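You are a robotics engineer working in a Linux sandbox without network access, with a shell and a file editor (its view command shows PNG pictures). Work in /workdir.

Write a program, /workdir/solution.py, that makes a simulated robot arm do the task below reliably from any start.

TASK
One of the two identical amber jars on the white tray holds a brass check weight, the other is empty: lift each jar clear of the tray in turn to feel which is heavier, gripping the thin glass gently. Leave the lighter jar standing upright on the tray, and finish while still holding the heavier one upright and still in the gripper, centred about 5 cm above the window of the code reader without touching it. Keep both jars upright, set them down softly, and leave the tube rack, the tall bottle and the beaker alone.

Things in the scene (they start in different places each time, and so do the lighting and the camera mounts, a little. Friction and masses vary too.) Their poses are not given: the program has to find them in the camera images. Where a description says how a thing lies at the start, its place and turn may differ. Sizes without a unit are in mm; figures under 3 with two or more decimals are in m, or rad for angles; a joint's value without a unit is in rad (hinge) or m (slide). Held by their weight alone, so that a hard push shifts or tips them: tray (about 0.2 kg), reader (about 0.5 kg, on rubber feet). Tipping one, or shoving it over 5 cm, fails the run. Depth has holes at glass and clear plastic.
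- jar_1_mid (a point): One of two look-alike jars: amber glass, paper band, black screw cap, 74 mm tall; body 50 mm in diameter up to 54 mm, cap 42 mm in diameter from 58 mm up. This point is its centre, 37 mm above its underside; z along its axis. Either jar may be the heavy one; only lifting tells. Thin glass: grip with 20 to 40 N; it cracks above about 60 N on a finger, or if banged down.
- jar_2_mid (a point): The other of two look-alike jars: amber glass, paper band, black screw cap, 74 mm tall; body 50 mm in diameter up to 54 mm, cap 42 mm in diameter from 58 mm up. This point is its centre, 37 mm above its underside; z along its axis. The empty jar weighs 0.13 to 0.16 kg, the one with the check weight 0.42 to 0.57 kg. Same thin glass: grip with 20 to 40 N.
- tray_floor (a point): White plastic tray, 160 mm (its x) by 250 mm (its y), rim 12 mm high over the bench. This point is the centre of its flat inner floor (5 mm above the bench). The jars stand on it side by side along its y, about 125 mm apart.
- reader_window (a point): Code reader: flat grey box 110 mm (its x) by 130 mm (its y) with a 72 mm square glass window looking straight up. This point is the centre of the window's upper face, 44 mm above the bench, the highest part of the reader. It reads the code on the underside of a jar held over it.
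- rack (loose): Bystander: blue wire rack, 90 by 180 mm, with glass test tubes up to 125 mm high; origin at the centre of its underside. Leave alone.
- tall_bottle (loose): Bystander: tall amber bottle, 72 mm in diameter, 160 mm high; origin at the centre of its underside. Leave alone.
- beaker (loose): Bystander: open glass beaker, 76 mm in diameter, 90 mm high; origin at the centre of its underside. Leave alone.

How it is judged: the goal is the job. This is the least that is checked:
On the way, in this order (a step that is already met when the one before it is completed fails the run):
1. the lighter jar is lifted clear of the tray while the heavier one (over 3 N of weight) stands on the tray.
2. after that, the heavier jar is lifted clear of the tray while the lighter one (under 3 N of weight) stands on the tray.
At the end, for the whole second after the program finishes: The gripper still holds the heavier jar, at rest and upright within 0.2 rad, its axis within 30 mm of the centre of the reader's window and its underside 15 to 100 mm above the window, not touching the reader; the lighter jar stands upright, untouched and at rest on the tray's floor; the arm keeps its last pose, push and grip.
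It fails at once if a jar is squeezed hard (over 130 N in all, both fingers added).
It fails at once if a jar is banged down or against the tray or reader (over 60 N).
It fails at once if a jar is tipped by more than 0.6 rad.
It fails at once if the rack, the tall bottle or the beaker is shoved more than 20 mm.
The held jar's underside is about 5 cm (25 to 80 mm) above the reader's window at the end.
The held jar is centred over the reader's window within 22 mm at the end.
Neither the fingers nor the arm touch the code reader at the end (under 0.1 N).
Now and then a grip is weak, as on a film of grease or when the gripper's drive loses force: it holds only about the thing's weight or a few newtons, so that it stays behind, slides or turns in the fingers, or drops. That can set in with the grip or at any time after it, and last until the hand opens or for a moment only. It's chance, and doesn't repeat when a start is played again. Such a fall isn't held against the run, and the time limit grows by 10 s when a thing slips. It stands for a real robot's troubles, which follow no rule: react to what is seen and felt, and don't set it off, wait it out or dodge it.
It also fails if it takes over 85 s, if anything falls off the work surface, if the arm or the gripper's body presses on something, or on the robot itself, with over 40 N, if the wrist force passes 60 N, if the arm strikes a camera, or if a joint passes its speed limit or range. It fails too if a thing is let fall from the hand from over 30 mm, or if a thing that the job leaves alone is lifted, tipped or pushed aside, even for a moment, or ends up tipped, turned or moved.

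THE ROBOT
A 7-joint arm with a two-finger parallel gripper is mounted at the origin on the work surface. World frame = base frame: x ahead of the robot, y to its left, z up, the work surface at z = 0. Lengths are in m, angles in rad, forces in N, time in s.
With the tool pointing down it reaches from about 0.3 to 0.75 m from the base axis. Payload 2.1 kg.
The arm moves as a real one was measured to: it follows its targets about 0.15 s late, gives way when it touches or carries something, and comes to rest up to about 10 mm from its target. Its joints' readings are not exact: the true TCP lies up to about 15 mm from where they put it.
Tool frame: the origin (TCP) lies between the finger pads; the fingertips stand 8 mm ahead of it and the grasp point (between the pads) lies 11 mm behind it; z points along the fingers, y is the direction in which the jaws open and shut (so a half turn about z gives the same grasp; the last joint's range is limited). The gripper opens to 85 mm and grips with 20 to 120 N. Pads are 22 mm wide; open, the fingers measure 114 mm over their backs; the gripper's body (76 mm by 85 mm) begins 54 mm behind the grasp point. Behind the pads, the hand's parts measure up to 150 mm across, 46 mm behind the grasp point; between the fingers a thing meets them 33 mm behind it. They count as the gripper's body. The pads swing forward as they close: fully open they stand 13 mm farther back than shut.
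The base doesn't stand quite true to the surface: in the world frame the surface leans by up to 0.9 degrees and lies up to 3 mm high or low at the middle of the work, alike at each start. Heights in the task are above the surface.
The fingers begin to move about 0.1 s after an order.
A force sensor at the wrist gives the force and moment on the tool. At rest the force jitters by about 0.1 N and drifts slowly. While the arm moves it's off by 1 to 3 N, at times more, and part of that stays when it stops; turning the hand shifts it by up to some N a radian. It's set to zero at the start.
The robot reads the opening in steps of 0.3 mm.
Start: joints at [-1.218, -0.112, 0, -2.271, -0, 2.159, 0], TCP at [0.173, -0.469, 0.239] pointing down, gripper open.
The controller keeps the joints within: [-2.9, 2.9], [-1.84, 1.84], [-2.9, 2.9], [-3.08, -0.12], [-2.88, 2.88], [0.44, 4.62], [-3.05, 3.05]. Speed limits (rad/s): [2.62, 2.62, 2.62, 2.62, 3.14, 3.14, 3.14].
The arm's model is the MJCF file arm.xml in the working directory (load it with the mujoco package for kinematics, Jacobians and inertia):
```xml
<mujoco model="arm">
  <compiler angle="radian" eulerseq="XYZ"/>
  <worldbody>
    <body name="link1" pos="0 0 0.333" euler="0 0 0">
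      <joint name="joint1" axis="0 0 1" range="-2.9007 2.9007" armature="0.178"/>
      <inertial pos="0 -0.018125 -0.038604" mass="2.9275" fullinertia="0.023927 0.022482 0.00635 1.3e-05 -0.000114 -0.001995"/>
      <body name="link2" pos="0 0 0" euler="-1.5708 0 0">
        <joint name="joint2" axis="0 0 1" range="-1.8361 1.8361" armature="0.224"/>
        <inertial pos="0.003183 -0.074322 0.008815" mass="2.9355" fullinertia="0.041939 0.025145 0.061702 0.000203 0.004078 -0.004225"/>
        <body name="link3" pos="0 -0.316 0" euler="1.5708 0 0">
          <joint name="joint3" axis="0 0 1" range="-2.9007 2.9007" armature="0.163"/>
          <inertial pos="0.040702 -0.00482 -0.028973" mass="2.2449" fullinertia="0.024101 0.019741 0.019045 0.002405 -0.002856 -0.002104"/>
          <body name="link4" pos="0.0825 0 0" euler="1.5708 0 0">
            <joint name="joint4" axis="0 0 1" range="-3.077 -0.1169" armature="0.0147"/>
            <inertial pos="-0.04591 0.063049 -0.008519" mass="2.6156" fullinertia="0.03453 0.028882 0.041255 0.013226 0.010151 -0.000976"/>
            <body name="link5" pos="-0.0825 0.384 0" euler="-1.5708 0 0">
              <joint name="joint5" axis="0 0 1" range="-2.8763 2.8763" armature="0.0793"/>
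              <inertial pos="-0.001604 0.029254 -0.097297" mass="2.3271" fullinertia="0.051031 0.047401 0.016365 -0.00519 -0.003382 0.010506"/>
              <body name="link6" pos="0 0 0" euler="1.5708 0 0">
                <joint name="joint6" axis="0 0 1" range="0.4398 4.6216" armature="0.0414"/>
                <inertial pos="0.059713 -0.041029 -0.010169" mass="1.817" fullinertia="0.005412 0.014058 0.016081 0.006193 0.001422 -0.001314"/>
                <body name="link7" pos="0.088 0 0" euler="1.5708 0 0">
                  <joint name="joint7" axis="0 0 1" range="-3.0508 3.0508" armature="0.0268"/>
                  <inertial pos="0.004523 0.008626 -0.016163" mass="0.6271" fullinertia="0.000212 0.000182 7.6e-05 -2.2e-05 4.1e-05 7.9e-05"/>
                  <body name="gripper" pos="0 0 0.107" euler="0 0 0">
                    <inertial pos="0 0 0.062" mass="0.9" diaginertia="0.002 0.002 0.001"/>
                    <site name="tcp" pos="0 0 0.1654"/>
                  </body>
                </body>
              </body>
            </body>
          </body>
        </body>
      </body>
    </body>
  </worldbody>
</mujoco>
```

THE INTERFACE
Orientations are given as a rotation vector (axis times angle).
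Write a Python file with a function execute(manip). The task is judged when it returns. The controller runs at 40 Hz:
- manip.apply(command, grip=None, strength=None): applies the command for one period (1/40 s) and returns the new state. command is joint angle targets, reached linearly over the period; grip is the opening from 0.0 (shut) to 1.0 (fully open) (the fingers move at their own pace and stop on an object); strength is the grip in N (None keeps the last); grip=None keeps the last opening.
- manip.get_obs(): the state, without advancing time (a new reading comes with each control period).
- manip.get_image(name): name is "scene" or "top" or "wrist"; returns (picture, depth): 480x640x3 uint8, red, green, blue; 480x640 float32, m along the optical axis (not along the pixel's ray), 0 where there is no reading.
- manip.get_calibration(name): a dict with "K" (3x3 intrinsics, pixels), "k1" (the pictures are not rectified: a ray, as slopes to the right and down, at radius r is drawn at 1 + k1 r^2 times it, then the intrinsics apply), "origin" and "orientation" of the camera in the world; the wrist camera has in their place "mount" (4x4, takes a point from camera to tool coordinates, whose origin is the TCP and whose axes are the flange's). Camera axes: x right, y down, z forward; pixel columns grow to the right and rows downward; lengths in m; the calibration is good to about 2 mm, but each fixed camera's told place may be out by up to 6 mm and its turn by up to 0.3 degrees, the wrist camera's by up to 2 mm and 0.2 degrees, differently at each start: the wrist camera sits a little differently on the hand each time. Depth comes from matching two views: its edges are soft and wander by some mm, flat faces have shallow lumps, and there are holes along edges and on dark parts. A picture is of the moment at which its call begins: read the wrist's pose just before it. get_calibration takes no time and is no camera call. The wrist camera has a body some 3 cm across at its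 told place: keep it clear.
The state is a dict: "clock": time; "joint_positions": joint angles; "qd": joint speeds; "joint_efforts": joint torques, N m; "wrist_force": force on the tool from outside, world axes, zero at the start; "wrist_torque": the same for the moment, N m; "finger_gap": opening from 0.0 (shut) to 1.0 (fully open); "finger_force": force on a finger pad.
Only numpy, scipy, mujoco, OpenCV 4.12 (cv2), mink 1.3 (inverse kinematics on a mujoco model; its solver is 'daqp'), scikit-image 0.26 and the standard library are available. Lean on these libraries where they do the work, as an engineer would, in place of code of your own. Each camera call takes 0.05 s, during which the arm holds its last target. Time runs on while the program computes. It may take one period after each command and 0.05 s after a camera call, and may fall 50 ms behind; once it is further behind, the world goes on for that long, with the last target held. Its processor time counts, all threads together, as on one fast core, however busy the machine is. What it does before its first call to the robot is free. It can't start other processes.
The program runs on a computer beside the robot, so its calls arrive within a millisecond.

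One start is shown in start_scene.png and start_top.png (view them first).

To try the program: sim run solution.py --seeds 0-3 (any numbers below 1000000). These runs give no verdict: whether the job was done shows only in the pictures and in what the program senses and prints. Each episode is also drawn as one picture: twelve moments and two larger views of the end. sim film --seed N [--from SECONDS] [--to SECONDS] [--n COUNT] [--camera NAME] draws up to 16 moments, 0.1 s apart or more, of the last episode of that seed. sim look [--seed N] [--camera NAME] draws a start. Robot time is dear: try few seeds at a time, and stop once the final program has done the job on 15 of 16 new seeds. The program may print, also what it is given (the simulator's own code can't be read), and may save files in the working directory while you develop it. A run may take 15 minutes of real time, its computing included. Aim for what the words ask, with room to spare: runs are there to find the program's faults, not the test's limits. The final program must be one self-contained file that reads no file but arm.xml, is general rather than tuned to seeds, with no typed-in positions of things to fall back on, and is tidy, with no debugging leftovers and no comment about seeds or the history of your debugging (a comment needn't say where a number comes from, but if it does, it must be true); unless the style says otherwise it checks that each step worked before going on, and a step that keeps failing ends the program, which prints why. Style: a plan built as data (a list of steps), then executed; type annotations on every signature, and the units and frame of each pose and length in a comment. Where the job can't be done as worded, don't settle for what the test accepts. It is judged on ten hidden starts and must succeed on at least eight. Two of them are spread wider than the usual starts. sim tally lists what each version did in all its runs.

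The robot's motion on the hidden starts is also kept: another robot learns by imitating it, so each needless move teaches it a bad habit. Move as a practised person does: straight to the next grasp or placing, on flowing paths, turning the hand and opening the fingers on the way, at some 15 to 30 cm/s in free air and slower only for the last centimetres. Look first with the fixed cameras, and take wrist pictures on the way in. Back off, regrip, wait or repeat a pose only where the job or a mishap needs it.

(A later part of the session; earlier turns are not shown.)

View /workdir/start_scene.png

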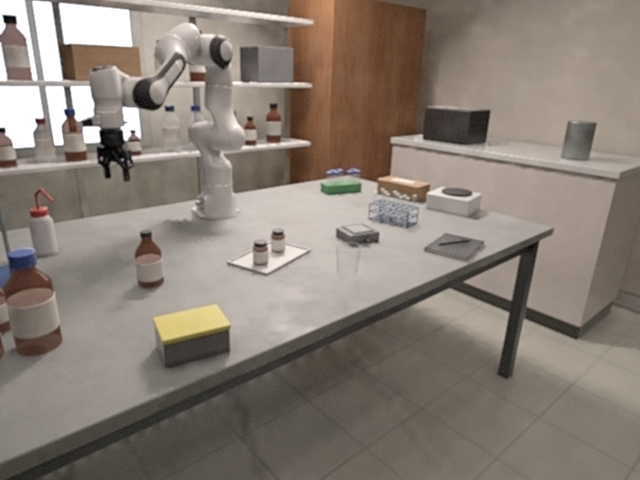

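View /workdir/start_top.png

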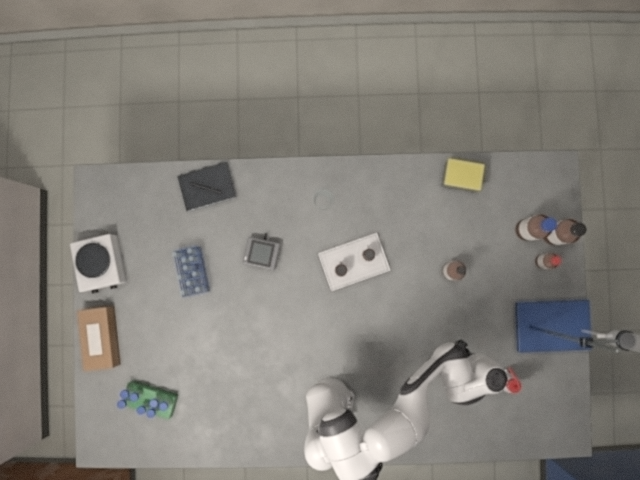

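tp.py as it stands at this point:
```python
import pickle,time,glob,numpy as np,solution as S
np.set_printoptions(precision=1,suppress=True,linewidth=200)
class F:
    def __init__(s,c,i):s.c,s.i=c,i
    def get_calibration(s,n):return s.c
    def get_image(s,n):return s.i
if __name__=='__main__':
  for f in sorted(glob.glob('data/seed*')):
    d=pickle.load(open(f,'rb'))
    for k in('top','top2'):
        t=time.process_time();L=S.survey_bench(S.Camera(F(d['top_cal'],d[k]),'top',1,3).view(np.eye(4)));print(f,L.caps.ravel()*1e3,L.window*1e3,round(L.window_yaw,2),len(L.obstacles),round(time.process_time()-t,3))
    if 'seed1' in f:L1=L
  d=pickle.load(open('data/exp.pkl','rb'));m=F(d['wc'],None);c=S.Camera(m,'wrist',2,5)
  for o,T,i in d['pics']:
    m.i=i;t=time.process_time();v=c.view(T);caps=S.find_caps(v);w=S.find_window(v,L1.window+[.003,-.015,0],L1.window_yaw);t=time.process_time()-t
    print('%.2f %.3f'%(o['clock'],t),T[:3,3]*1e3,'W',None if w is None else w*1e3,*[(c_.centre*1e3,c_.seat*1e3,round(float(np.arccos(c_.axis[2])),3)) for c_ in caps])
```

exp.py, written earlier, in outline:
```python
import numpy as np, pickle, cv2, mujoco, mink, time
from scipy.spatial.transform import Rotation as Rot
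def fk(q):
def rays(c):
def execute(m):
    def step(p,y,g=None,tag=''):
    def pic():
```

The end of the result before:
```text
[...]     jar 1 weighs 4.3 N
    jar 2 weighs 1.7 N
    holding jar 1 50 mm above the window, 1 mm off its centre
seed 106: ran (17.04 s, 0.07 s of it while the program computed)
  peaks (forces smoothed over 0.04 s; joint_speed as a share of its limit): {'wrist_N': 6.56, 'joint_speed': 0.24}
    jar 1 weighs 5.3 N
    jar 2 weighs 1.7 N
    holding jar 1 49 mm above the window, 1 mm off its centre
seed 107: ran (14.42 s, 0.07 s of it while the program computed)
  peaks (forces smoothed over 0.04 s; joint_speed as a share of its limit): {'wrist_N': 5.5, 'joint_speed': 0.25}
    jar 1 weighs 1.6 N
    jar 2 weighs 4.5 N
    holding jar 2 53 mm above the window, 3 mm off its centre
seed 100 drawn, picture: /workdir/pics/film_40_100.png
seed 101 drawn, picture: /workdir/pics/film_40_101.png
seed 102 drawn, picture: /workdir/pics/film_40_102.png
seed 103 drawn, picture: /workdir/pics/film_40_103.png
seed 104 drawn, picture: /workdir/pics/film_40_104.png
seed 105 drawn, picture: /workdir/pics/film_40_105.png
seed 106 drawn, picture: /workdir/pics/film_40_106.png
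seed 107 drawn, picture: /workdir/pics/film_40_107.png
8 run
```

```bash
cd /workdir; sim run solution.py --seeds 108-115 | grep -v 'printed\|drawn'; python -c "
import cv2,glob,numpy as np
ims=[]
for s in range(100,116):
    i=cv2.imread(sorted(glob.glob(f'pics/film_*_{s}.png'))[-1])[675:];i=np.hstack([i[:,100:500],i[:,700:1100]]);ims.append(cv2.putText(cv2.resize(i,(640,360)),str(s),(5,25),0,.8,(0,255,255),2))
ims+=[ims[0]*0]*2
cv2.imwrite('o1.png',np.vstack([np.hstack(ims[i:i+3]) for i in range(0,18,3)]))"
```

View /workdir/o1.png

```text
seed 108: ran (14.61 s, 0.06 s of it while the program computed)
  peaks (forces smoothed over 0.04 s; joint_speed as a share of its limit): {'wrist_N': 5.83, 'joint_speed': 0.31}
    jar 1 weighs 1.6 N
    jar 2 weighs 4.6 N
    holding jar 2 52 mm above the window, 1 mm off its centre
seed 109: ran (16.77 s, 0.07 s of it while the program computed)
  peaks (forces smoothed over 0.04 s; joint_speed as a share of its limit): {'wrist_N': 5.99, 'joint_speed': 0.2}
    jar 1 weighs 5.0 N
    jar 2 weighs 1.7 N
    holding jar 1 50 mm above the window, 2 mm off its centre
seed 110: ran (12.46 s, 0.11 s of it while the program computed)
  peaks (forces smoothed over 0.04 s; joint_speed as a share of its limit): {'wrist_N': 6.86, 'joint_speed': 0.22}
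    jar 1 weighs 1.8 N
    jar 2 weighs 5.3 N
    holding jar 2 51 mm above the window, 1 mm off its centre
seed 111: ran (14.55 s, 0.05 s of it while the program computed)
  peaks (forces smoothed over 0.04 s; joint_speed as a share of its limit): {'wrist_N': 5.97, 'joint_speed': 0.3}
    jar 1 weighs 1.4 N
    jar 2 weighs 5.0 N
    holding jar 2 53 mm above the window, 3 mm off its centre
seed 112: ran (17.25 s)
  peaks (forces smoothed over 0.04 s; joint_speed as a share of its limit): {'wrist_N': 5.56, 'joint_speed': 0.26}
    jar 1 weighs 4.8 N
    jar 2 weighs 1.6 N
    holding jar 1 51 mm above the window, 2 mm off its centre
seed 113: ran (17.21 s, 0.06 s of it while the program computed)
  peaks (forces smoothed over 0.04 s; joint_speed as a share of its limit): {'wrist_N': 6.47, 'joint_speed': 0.26}
    jar 1 weighs 5.5 N
    jar 2 weighs 1.9 N
    holding jar 1 52 mm above the window, 3 mm off its centre
seed 114: ran (16.8 s, 0.05 s of it while the program computed)
  peaks (forces smoothed over 0.04 s; joint_speed as a share of its limit): {'wrist_N': 6.59, 'joint_speed': 0.24}
    jar 1 weighs 5.4 N
    jar 2 weighs 1.7 N
    holding jar 1 50 mm above the window, 0 mm off its centre
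seed 115: ran (13.17 s, 0.07 s of it while the program computed)
  peaks (forces smoothed over 0.04 s; joint_speed as a share of its limit): {'wrist_N': 5.76, 'joint_speed': 0.3}
    jar 1 weighs 1.7 N
    jar 2 weighs 4.9 N
    holding jar 2 50 mm above the window, 2 mm off its centre
8 run
```

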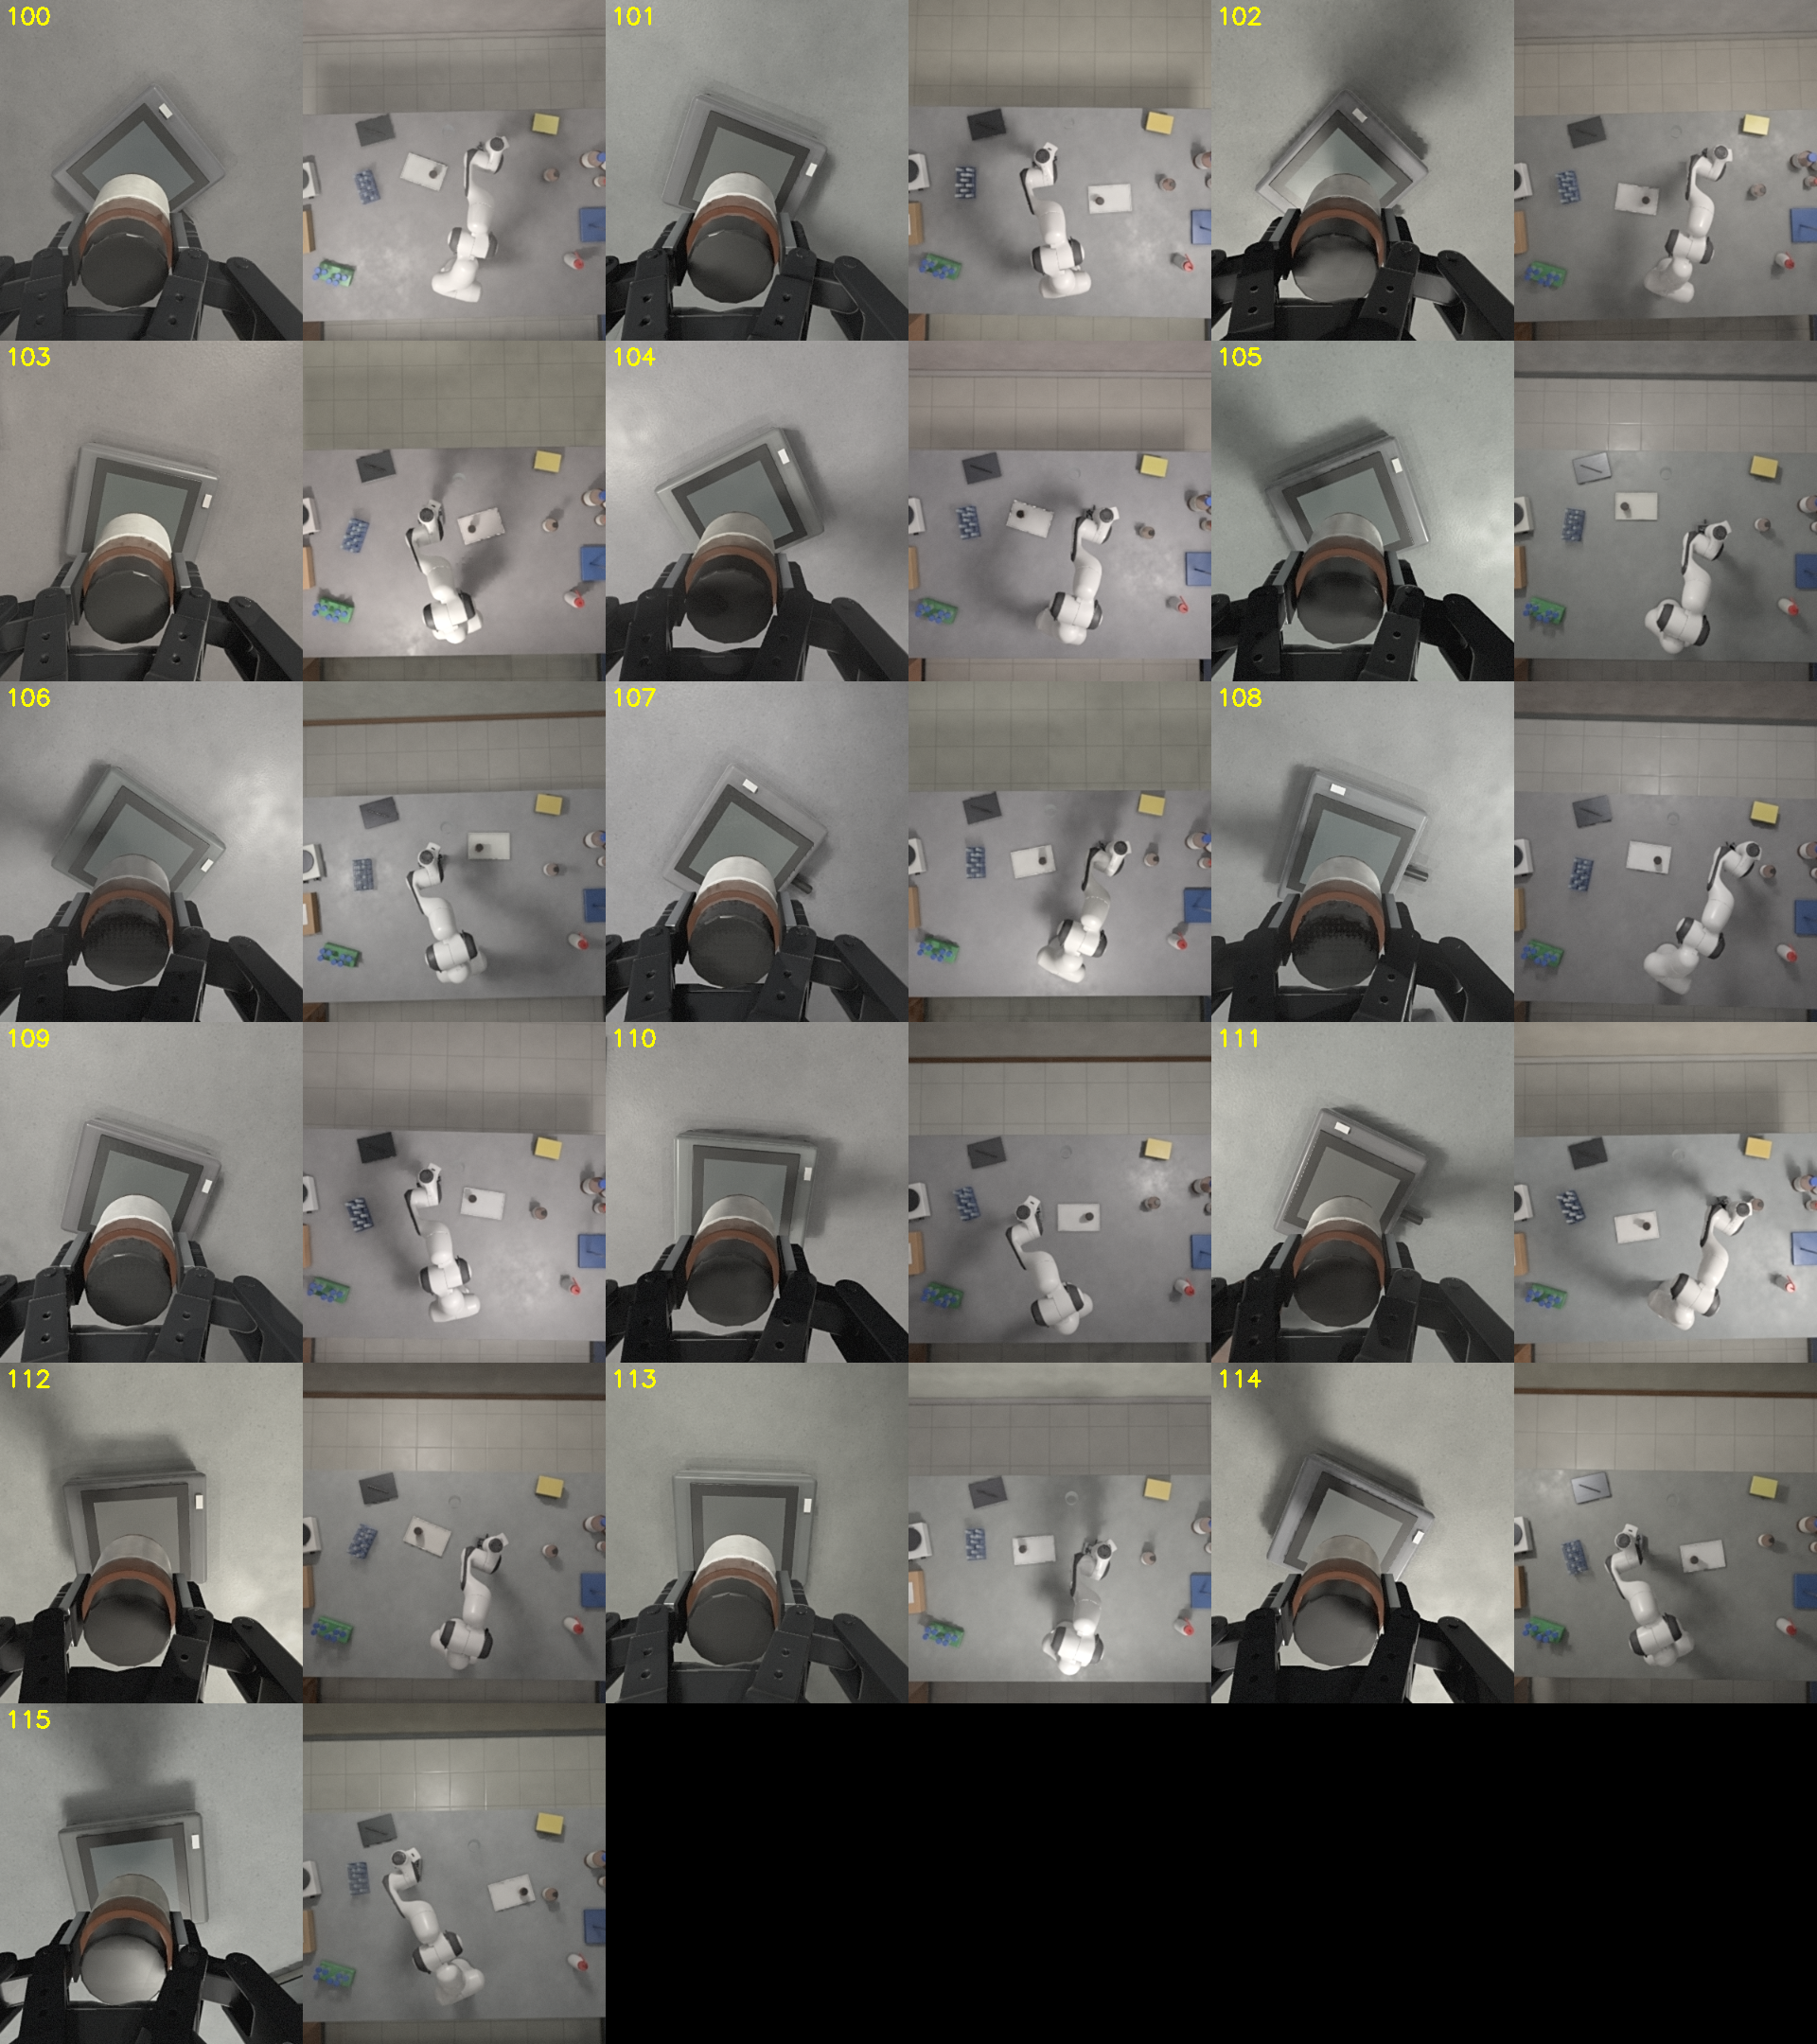

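```bash
cd /workdir; a=$(sim film --seed 115 --from 0 --to 13 --n 12 --camera top | awk '{print $2}'); cp $a o1.png; b=$(sim film --seed 100 --from 8.8 --to 11.4 --n 12 --camera wrist | awk '{print $2}'); cp $b o2.png; sim tally | tail -8; grep -n -i 'seed\|debug' solution.py; wc -l solution.py
```

View /workdir/o1.png

View /workdir/o2.png

```text
version 11, dev_f11.py: 1 runs, on seeds 11; peak wrist force 5 N, highest fall 24 mm, largest shift of a thing to be left alone 92 mm
version 12, dev_f7.py: 1 runs, on seeds 7; peak wrist force 6 N, highest fall 1 mm, largest shift of a thing to be left alone 552 mm
version 13, dev_f3.py: 1 runs, on seeds 3; peak wrist force 6 N, highest fall 1 mm, largest shift of a thing to be left alone 386 mm
version 14, dev_f5.py: 1 runs, on seeds 5; peak wrist force 6 N, highest fall 1 mm, largest shift of a thing to be left alone 523 mm
version 15, dev_f7.py: 1 runs, on seeds 7; peak wrist force 8 N, highest fall 1 mm, largest shift of a thing to be left alone 553 mm
version 16, dev_f5.py: 1 runs, on seeds 5; peak wrist force 17 N, highest fall 38 mm, largest shift of a thing to be left alone 336 mm
version 17, dev_f11.py: 1 runs, on seeds 11; peak wrist force 6 N, highest fall 10 mm, largest shift of a thing to be left alone 614 mm
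version 18, solution.py as it stands: 16 runs, on seeds 100-115; peak wrist force 7 N, highest fall 1 mm, largest shift of a thing to be left alone 603 mm
811 solution.py
```

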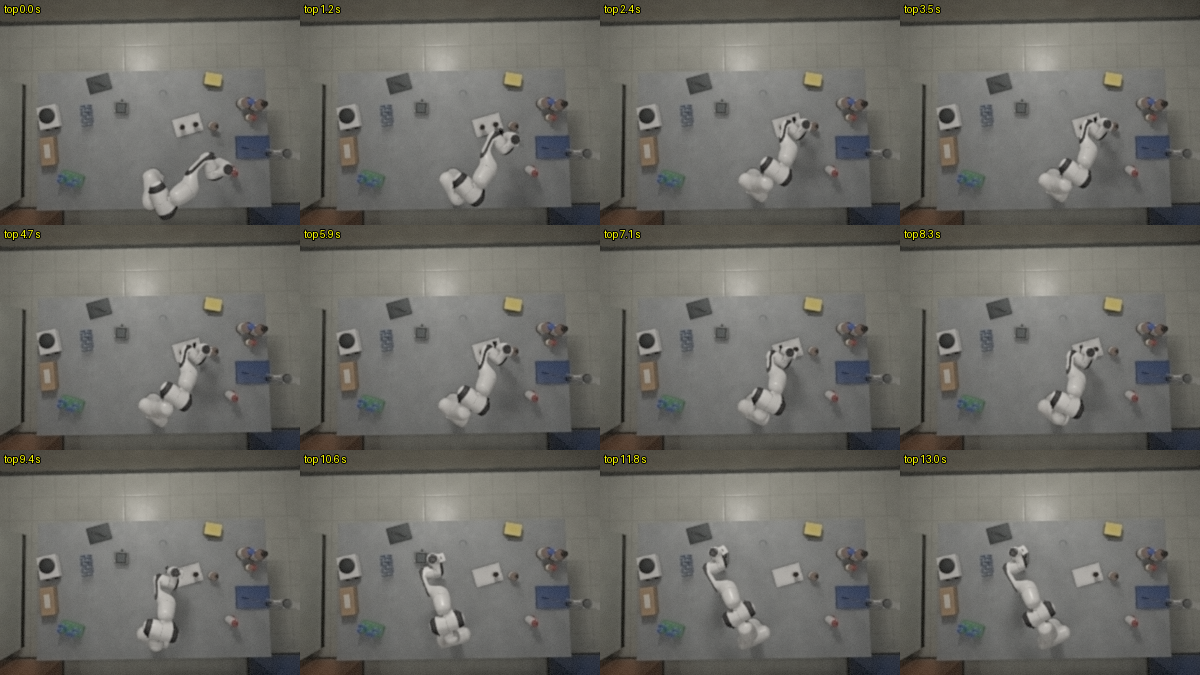

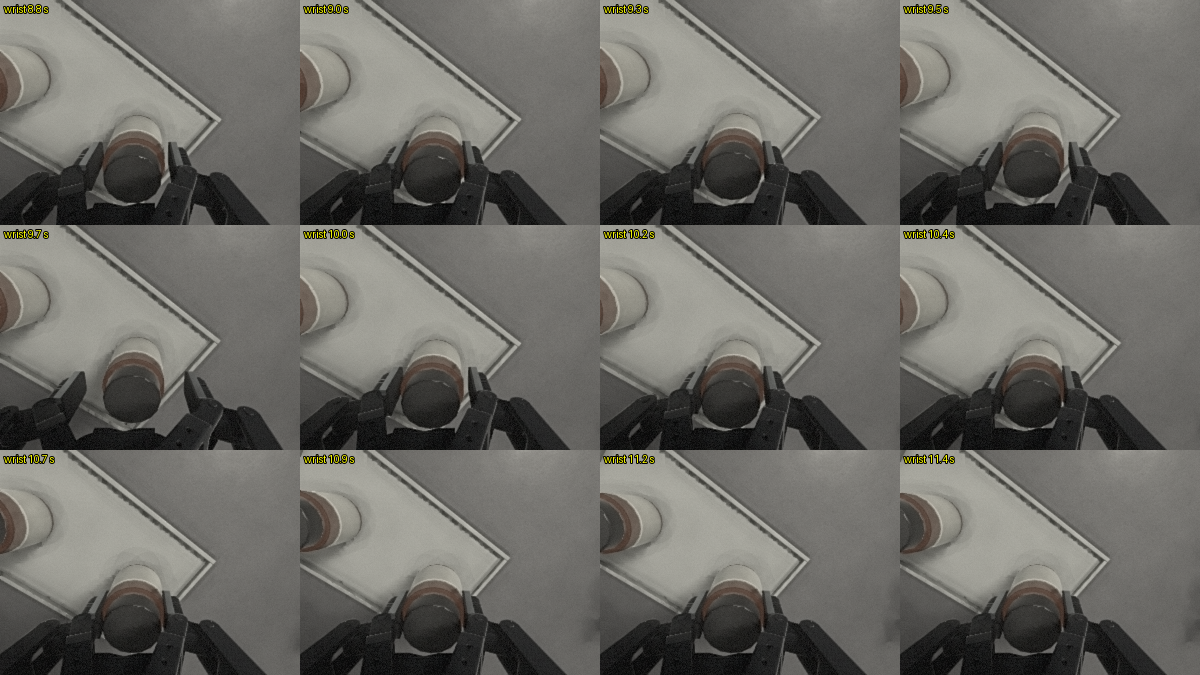

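```bash
cd /workdir; sim tally; cat > chk.py <<'E'
from tp import *;from exp import fk
for name,f in [('v12 seed7','249908'),('v13 seed3','249952'),('v14 seed5','250120'),('v15 seed7','251093'),('v17 seed11','251215')]:
    d=pickle.load(open(f'data/r{f}.pkl','rb'));L=d['log'];g=[l[2] for l in L]
    i=[k for k in range(1,len(L)) if g[k]==0 and g[k-1]>0];X=[fk(l[0]['joint_positions'])[:3,3] for l in L]
    j=next(k for k in i if np.linalg.norm(X[k]-X[i[0]])>.08)
    print(name,'heavy jar travel %.0f mm'%(1e3*np.linalg.norm(X[-1]-X[j])))
E
python chk.py
for s in $(seq 100 115); do a=$(sim film --seed $s --from 0 --to 30 --n 2 --camera top | awk '{print $2}'); cp $a data/se_$s.png; done; python -c "
import cv2;print(cv2.imread('data/se_100.png').shape)"
```

```text
versions 1-6: 21 runs
version 7, dev_f5.py: 1 runs, on seeds 5; peak wrist force 6 N, highest fall 1 mm, largest shift of a thing to be left alone 523 mm
version 8, dev_f9.py: 1 runs, on seeds 9; peak wrist force 6 N, highest fall 1 mm, largest shift of a thing to be left alone 422 mm
version 9, dev_f7.py: 1 runs, on seeds 7; peak wrist force 6 N, highest fall 42 mm, largest shift of a thing to be left alone 303 mm
version 10, dev_f3.py: 1 runs, on seeds 3; peak wrist force 6 N, highest fall 62 mm, largest shift of a thing to be left alone 230 mm
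version 11, dev_f11.py: 1 runs, on seeds 11; peak wrist force 5 N, highest fall 24 mm, largest shift of a thing to be left alone 92 mm
version 12, dev_f7.py: 1 runs, on seeds 7; peak wrist force 6 N, highest fall 1 mm, largest shift of a thing to be left alone 552 mm
version 13, dev_f3.py: 1 runs, on seeds 3; peak wrist force 6 N, highest fall 1 mm, largest shift of a thing to be left alone 386 mm
version 14, dev_f5.py: 1 runs, on seeds 5; peak wrist force 6 N, highest fall 1 mm, largest shift of a thing to be left alone 523 mm
version 15, dev_f7.py: 1 runs, on seeds 7; peak wrist force 8 N, highest fall 1 mm, largest shift of a thing to be left alone 553 mm
version 16, dev_f5.py: 1 runs, on seeds 5; peak wrist force 17 N, highest fall 38 mm, largest shift of a thing to be left alone 336 mm
version 17, dev_f11.py: 1 runs, on seeds 11; peak wrist force 6 N, highest fall 10 mm, largest shift of a thing to be left alone 614 mm
version 18, solution.py as it stands: 16 runs, on seeds 100-115; peak wrist force 7 N, highest fall 1 mm, largest shift of a thing to be left alone 603 mm
v12 seed7 heavy jar travel 553 mm
v13 seed3 heavy jar travel 387 mm
v14 seed5 heavy jar travel 521 mm
v15 seed7 heavy jar travel 553 mm
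v17 seed11 heavy jar travel 616 mm
(450, 1200, 3)
```

```bash
cd /workdir; python -c "
import cv2,numpy as np
ims=[]
for s in range(100,116):
    i=cv2.imread(f'data/se_{s}.png');a,b=(cv2.cvtColor(x,6)[150:320,130:490] for x in(i[:,:600],i[:,600:]))
    ims.append(cv2.putText(cv2.resize(np.dstack([b,b,a]),None,fx=1.33,fy=1.33),str(s),(5,20),0,.7,(0,255,255),2))
cv2.imwrite('o1.png',np.vstack([np.hstack(ims[i:i+4]) for i in range(0,16,4)]))"
mkdir -p dev; mv cap.py v.py v2.py exp.py surr*.py tune*.py idn.py tp.py dbg.py show.py ev.py marg.py chk.py dev.py *.txt *.sh data dev/; rm -rf __pycache__; ls
```

View /workdir/o1.png

```text
MUJOCO_LOG.TXT
arm.xml
dev
o1.png
o2.png
pics
solution.py
start_scene.png
start_top.png
```

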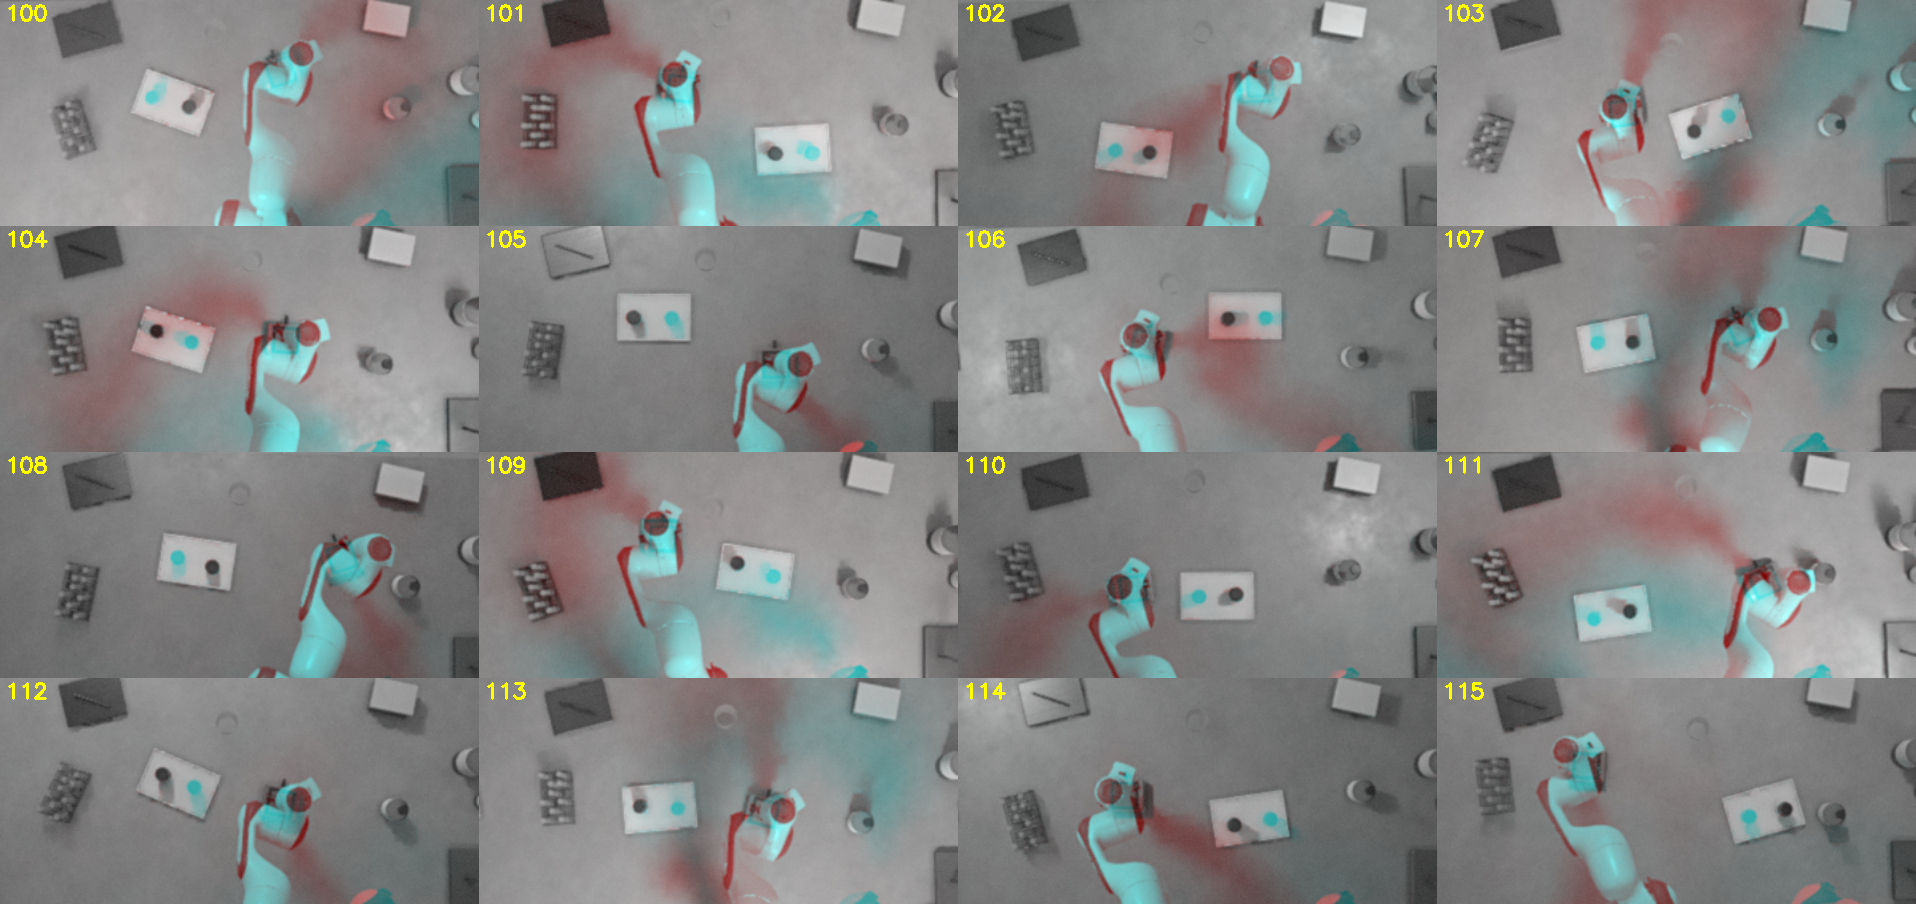

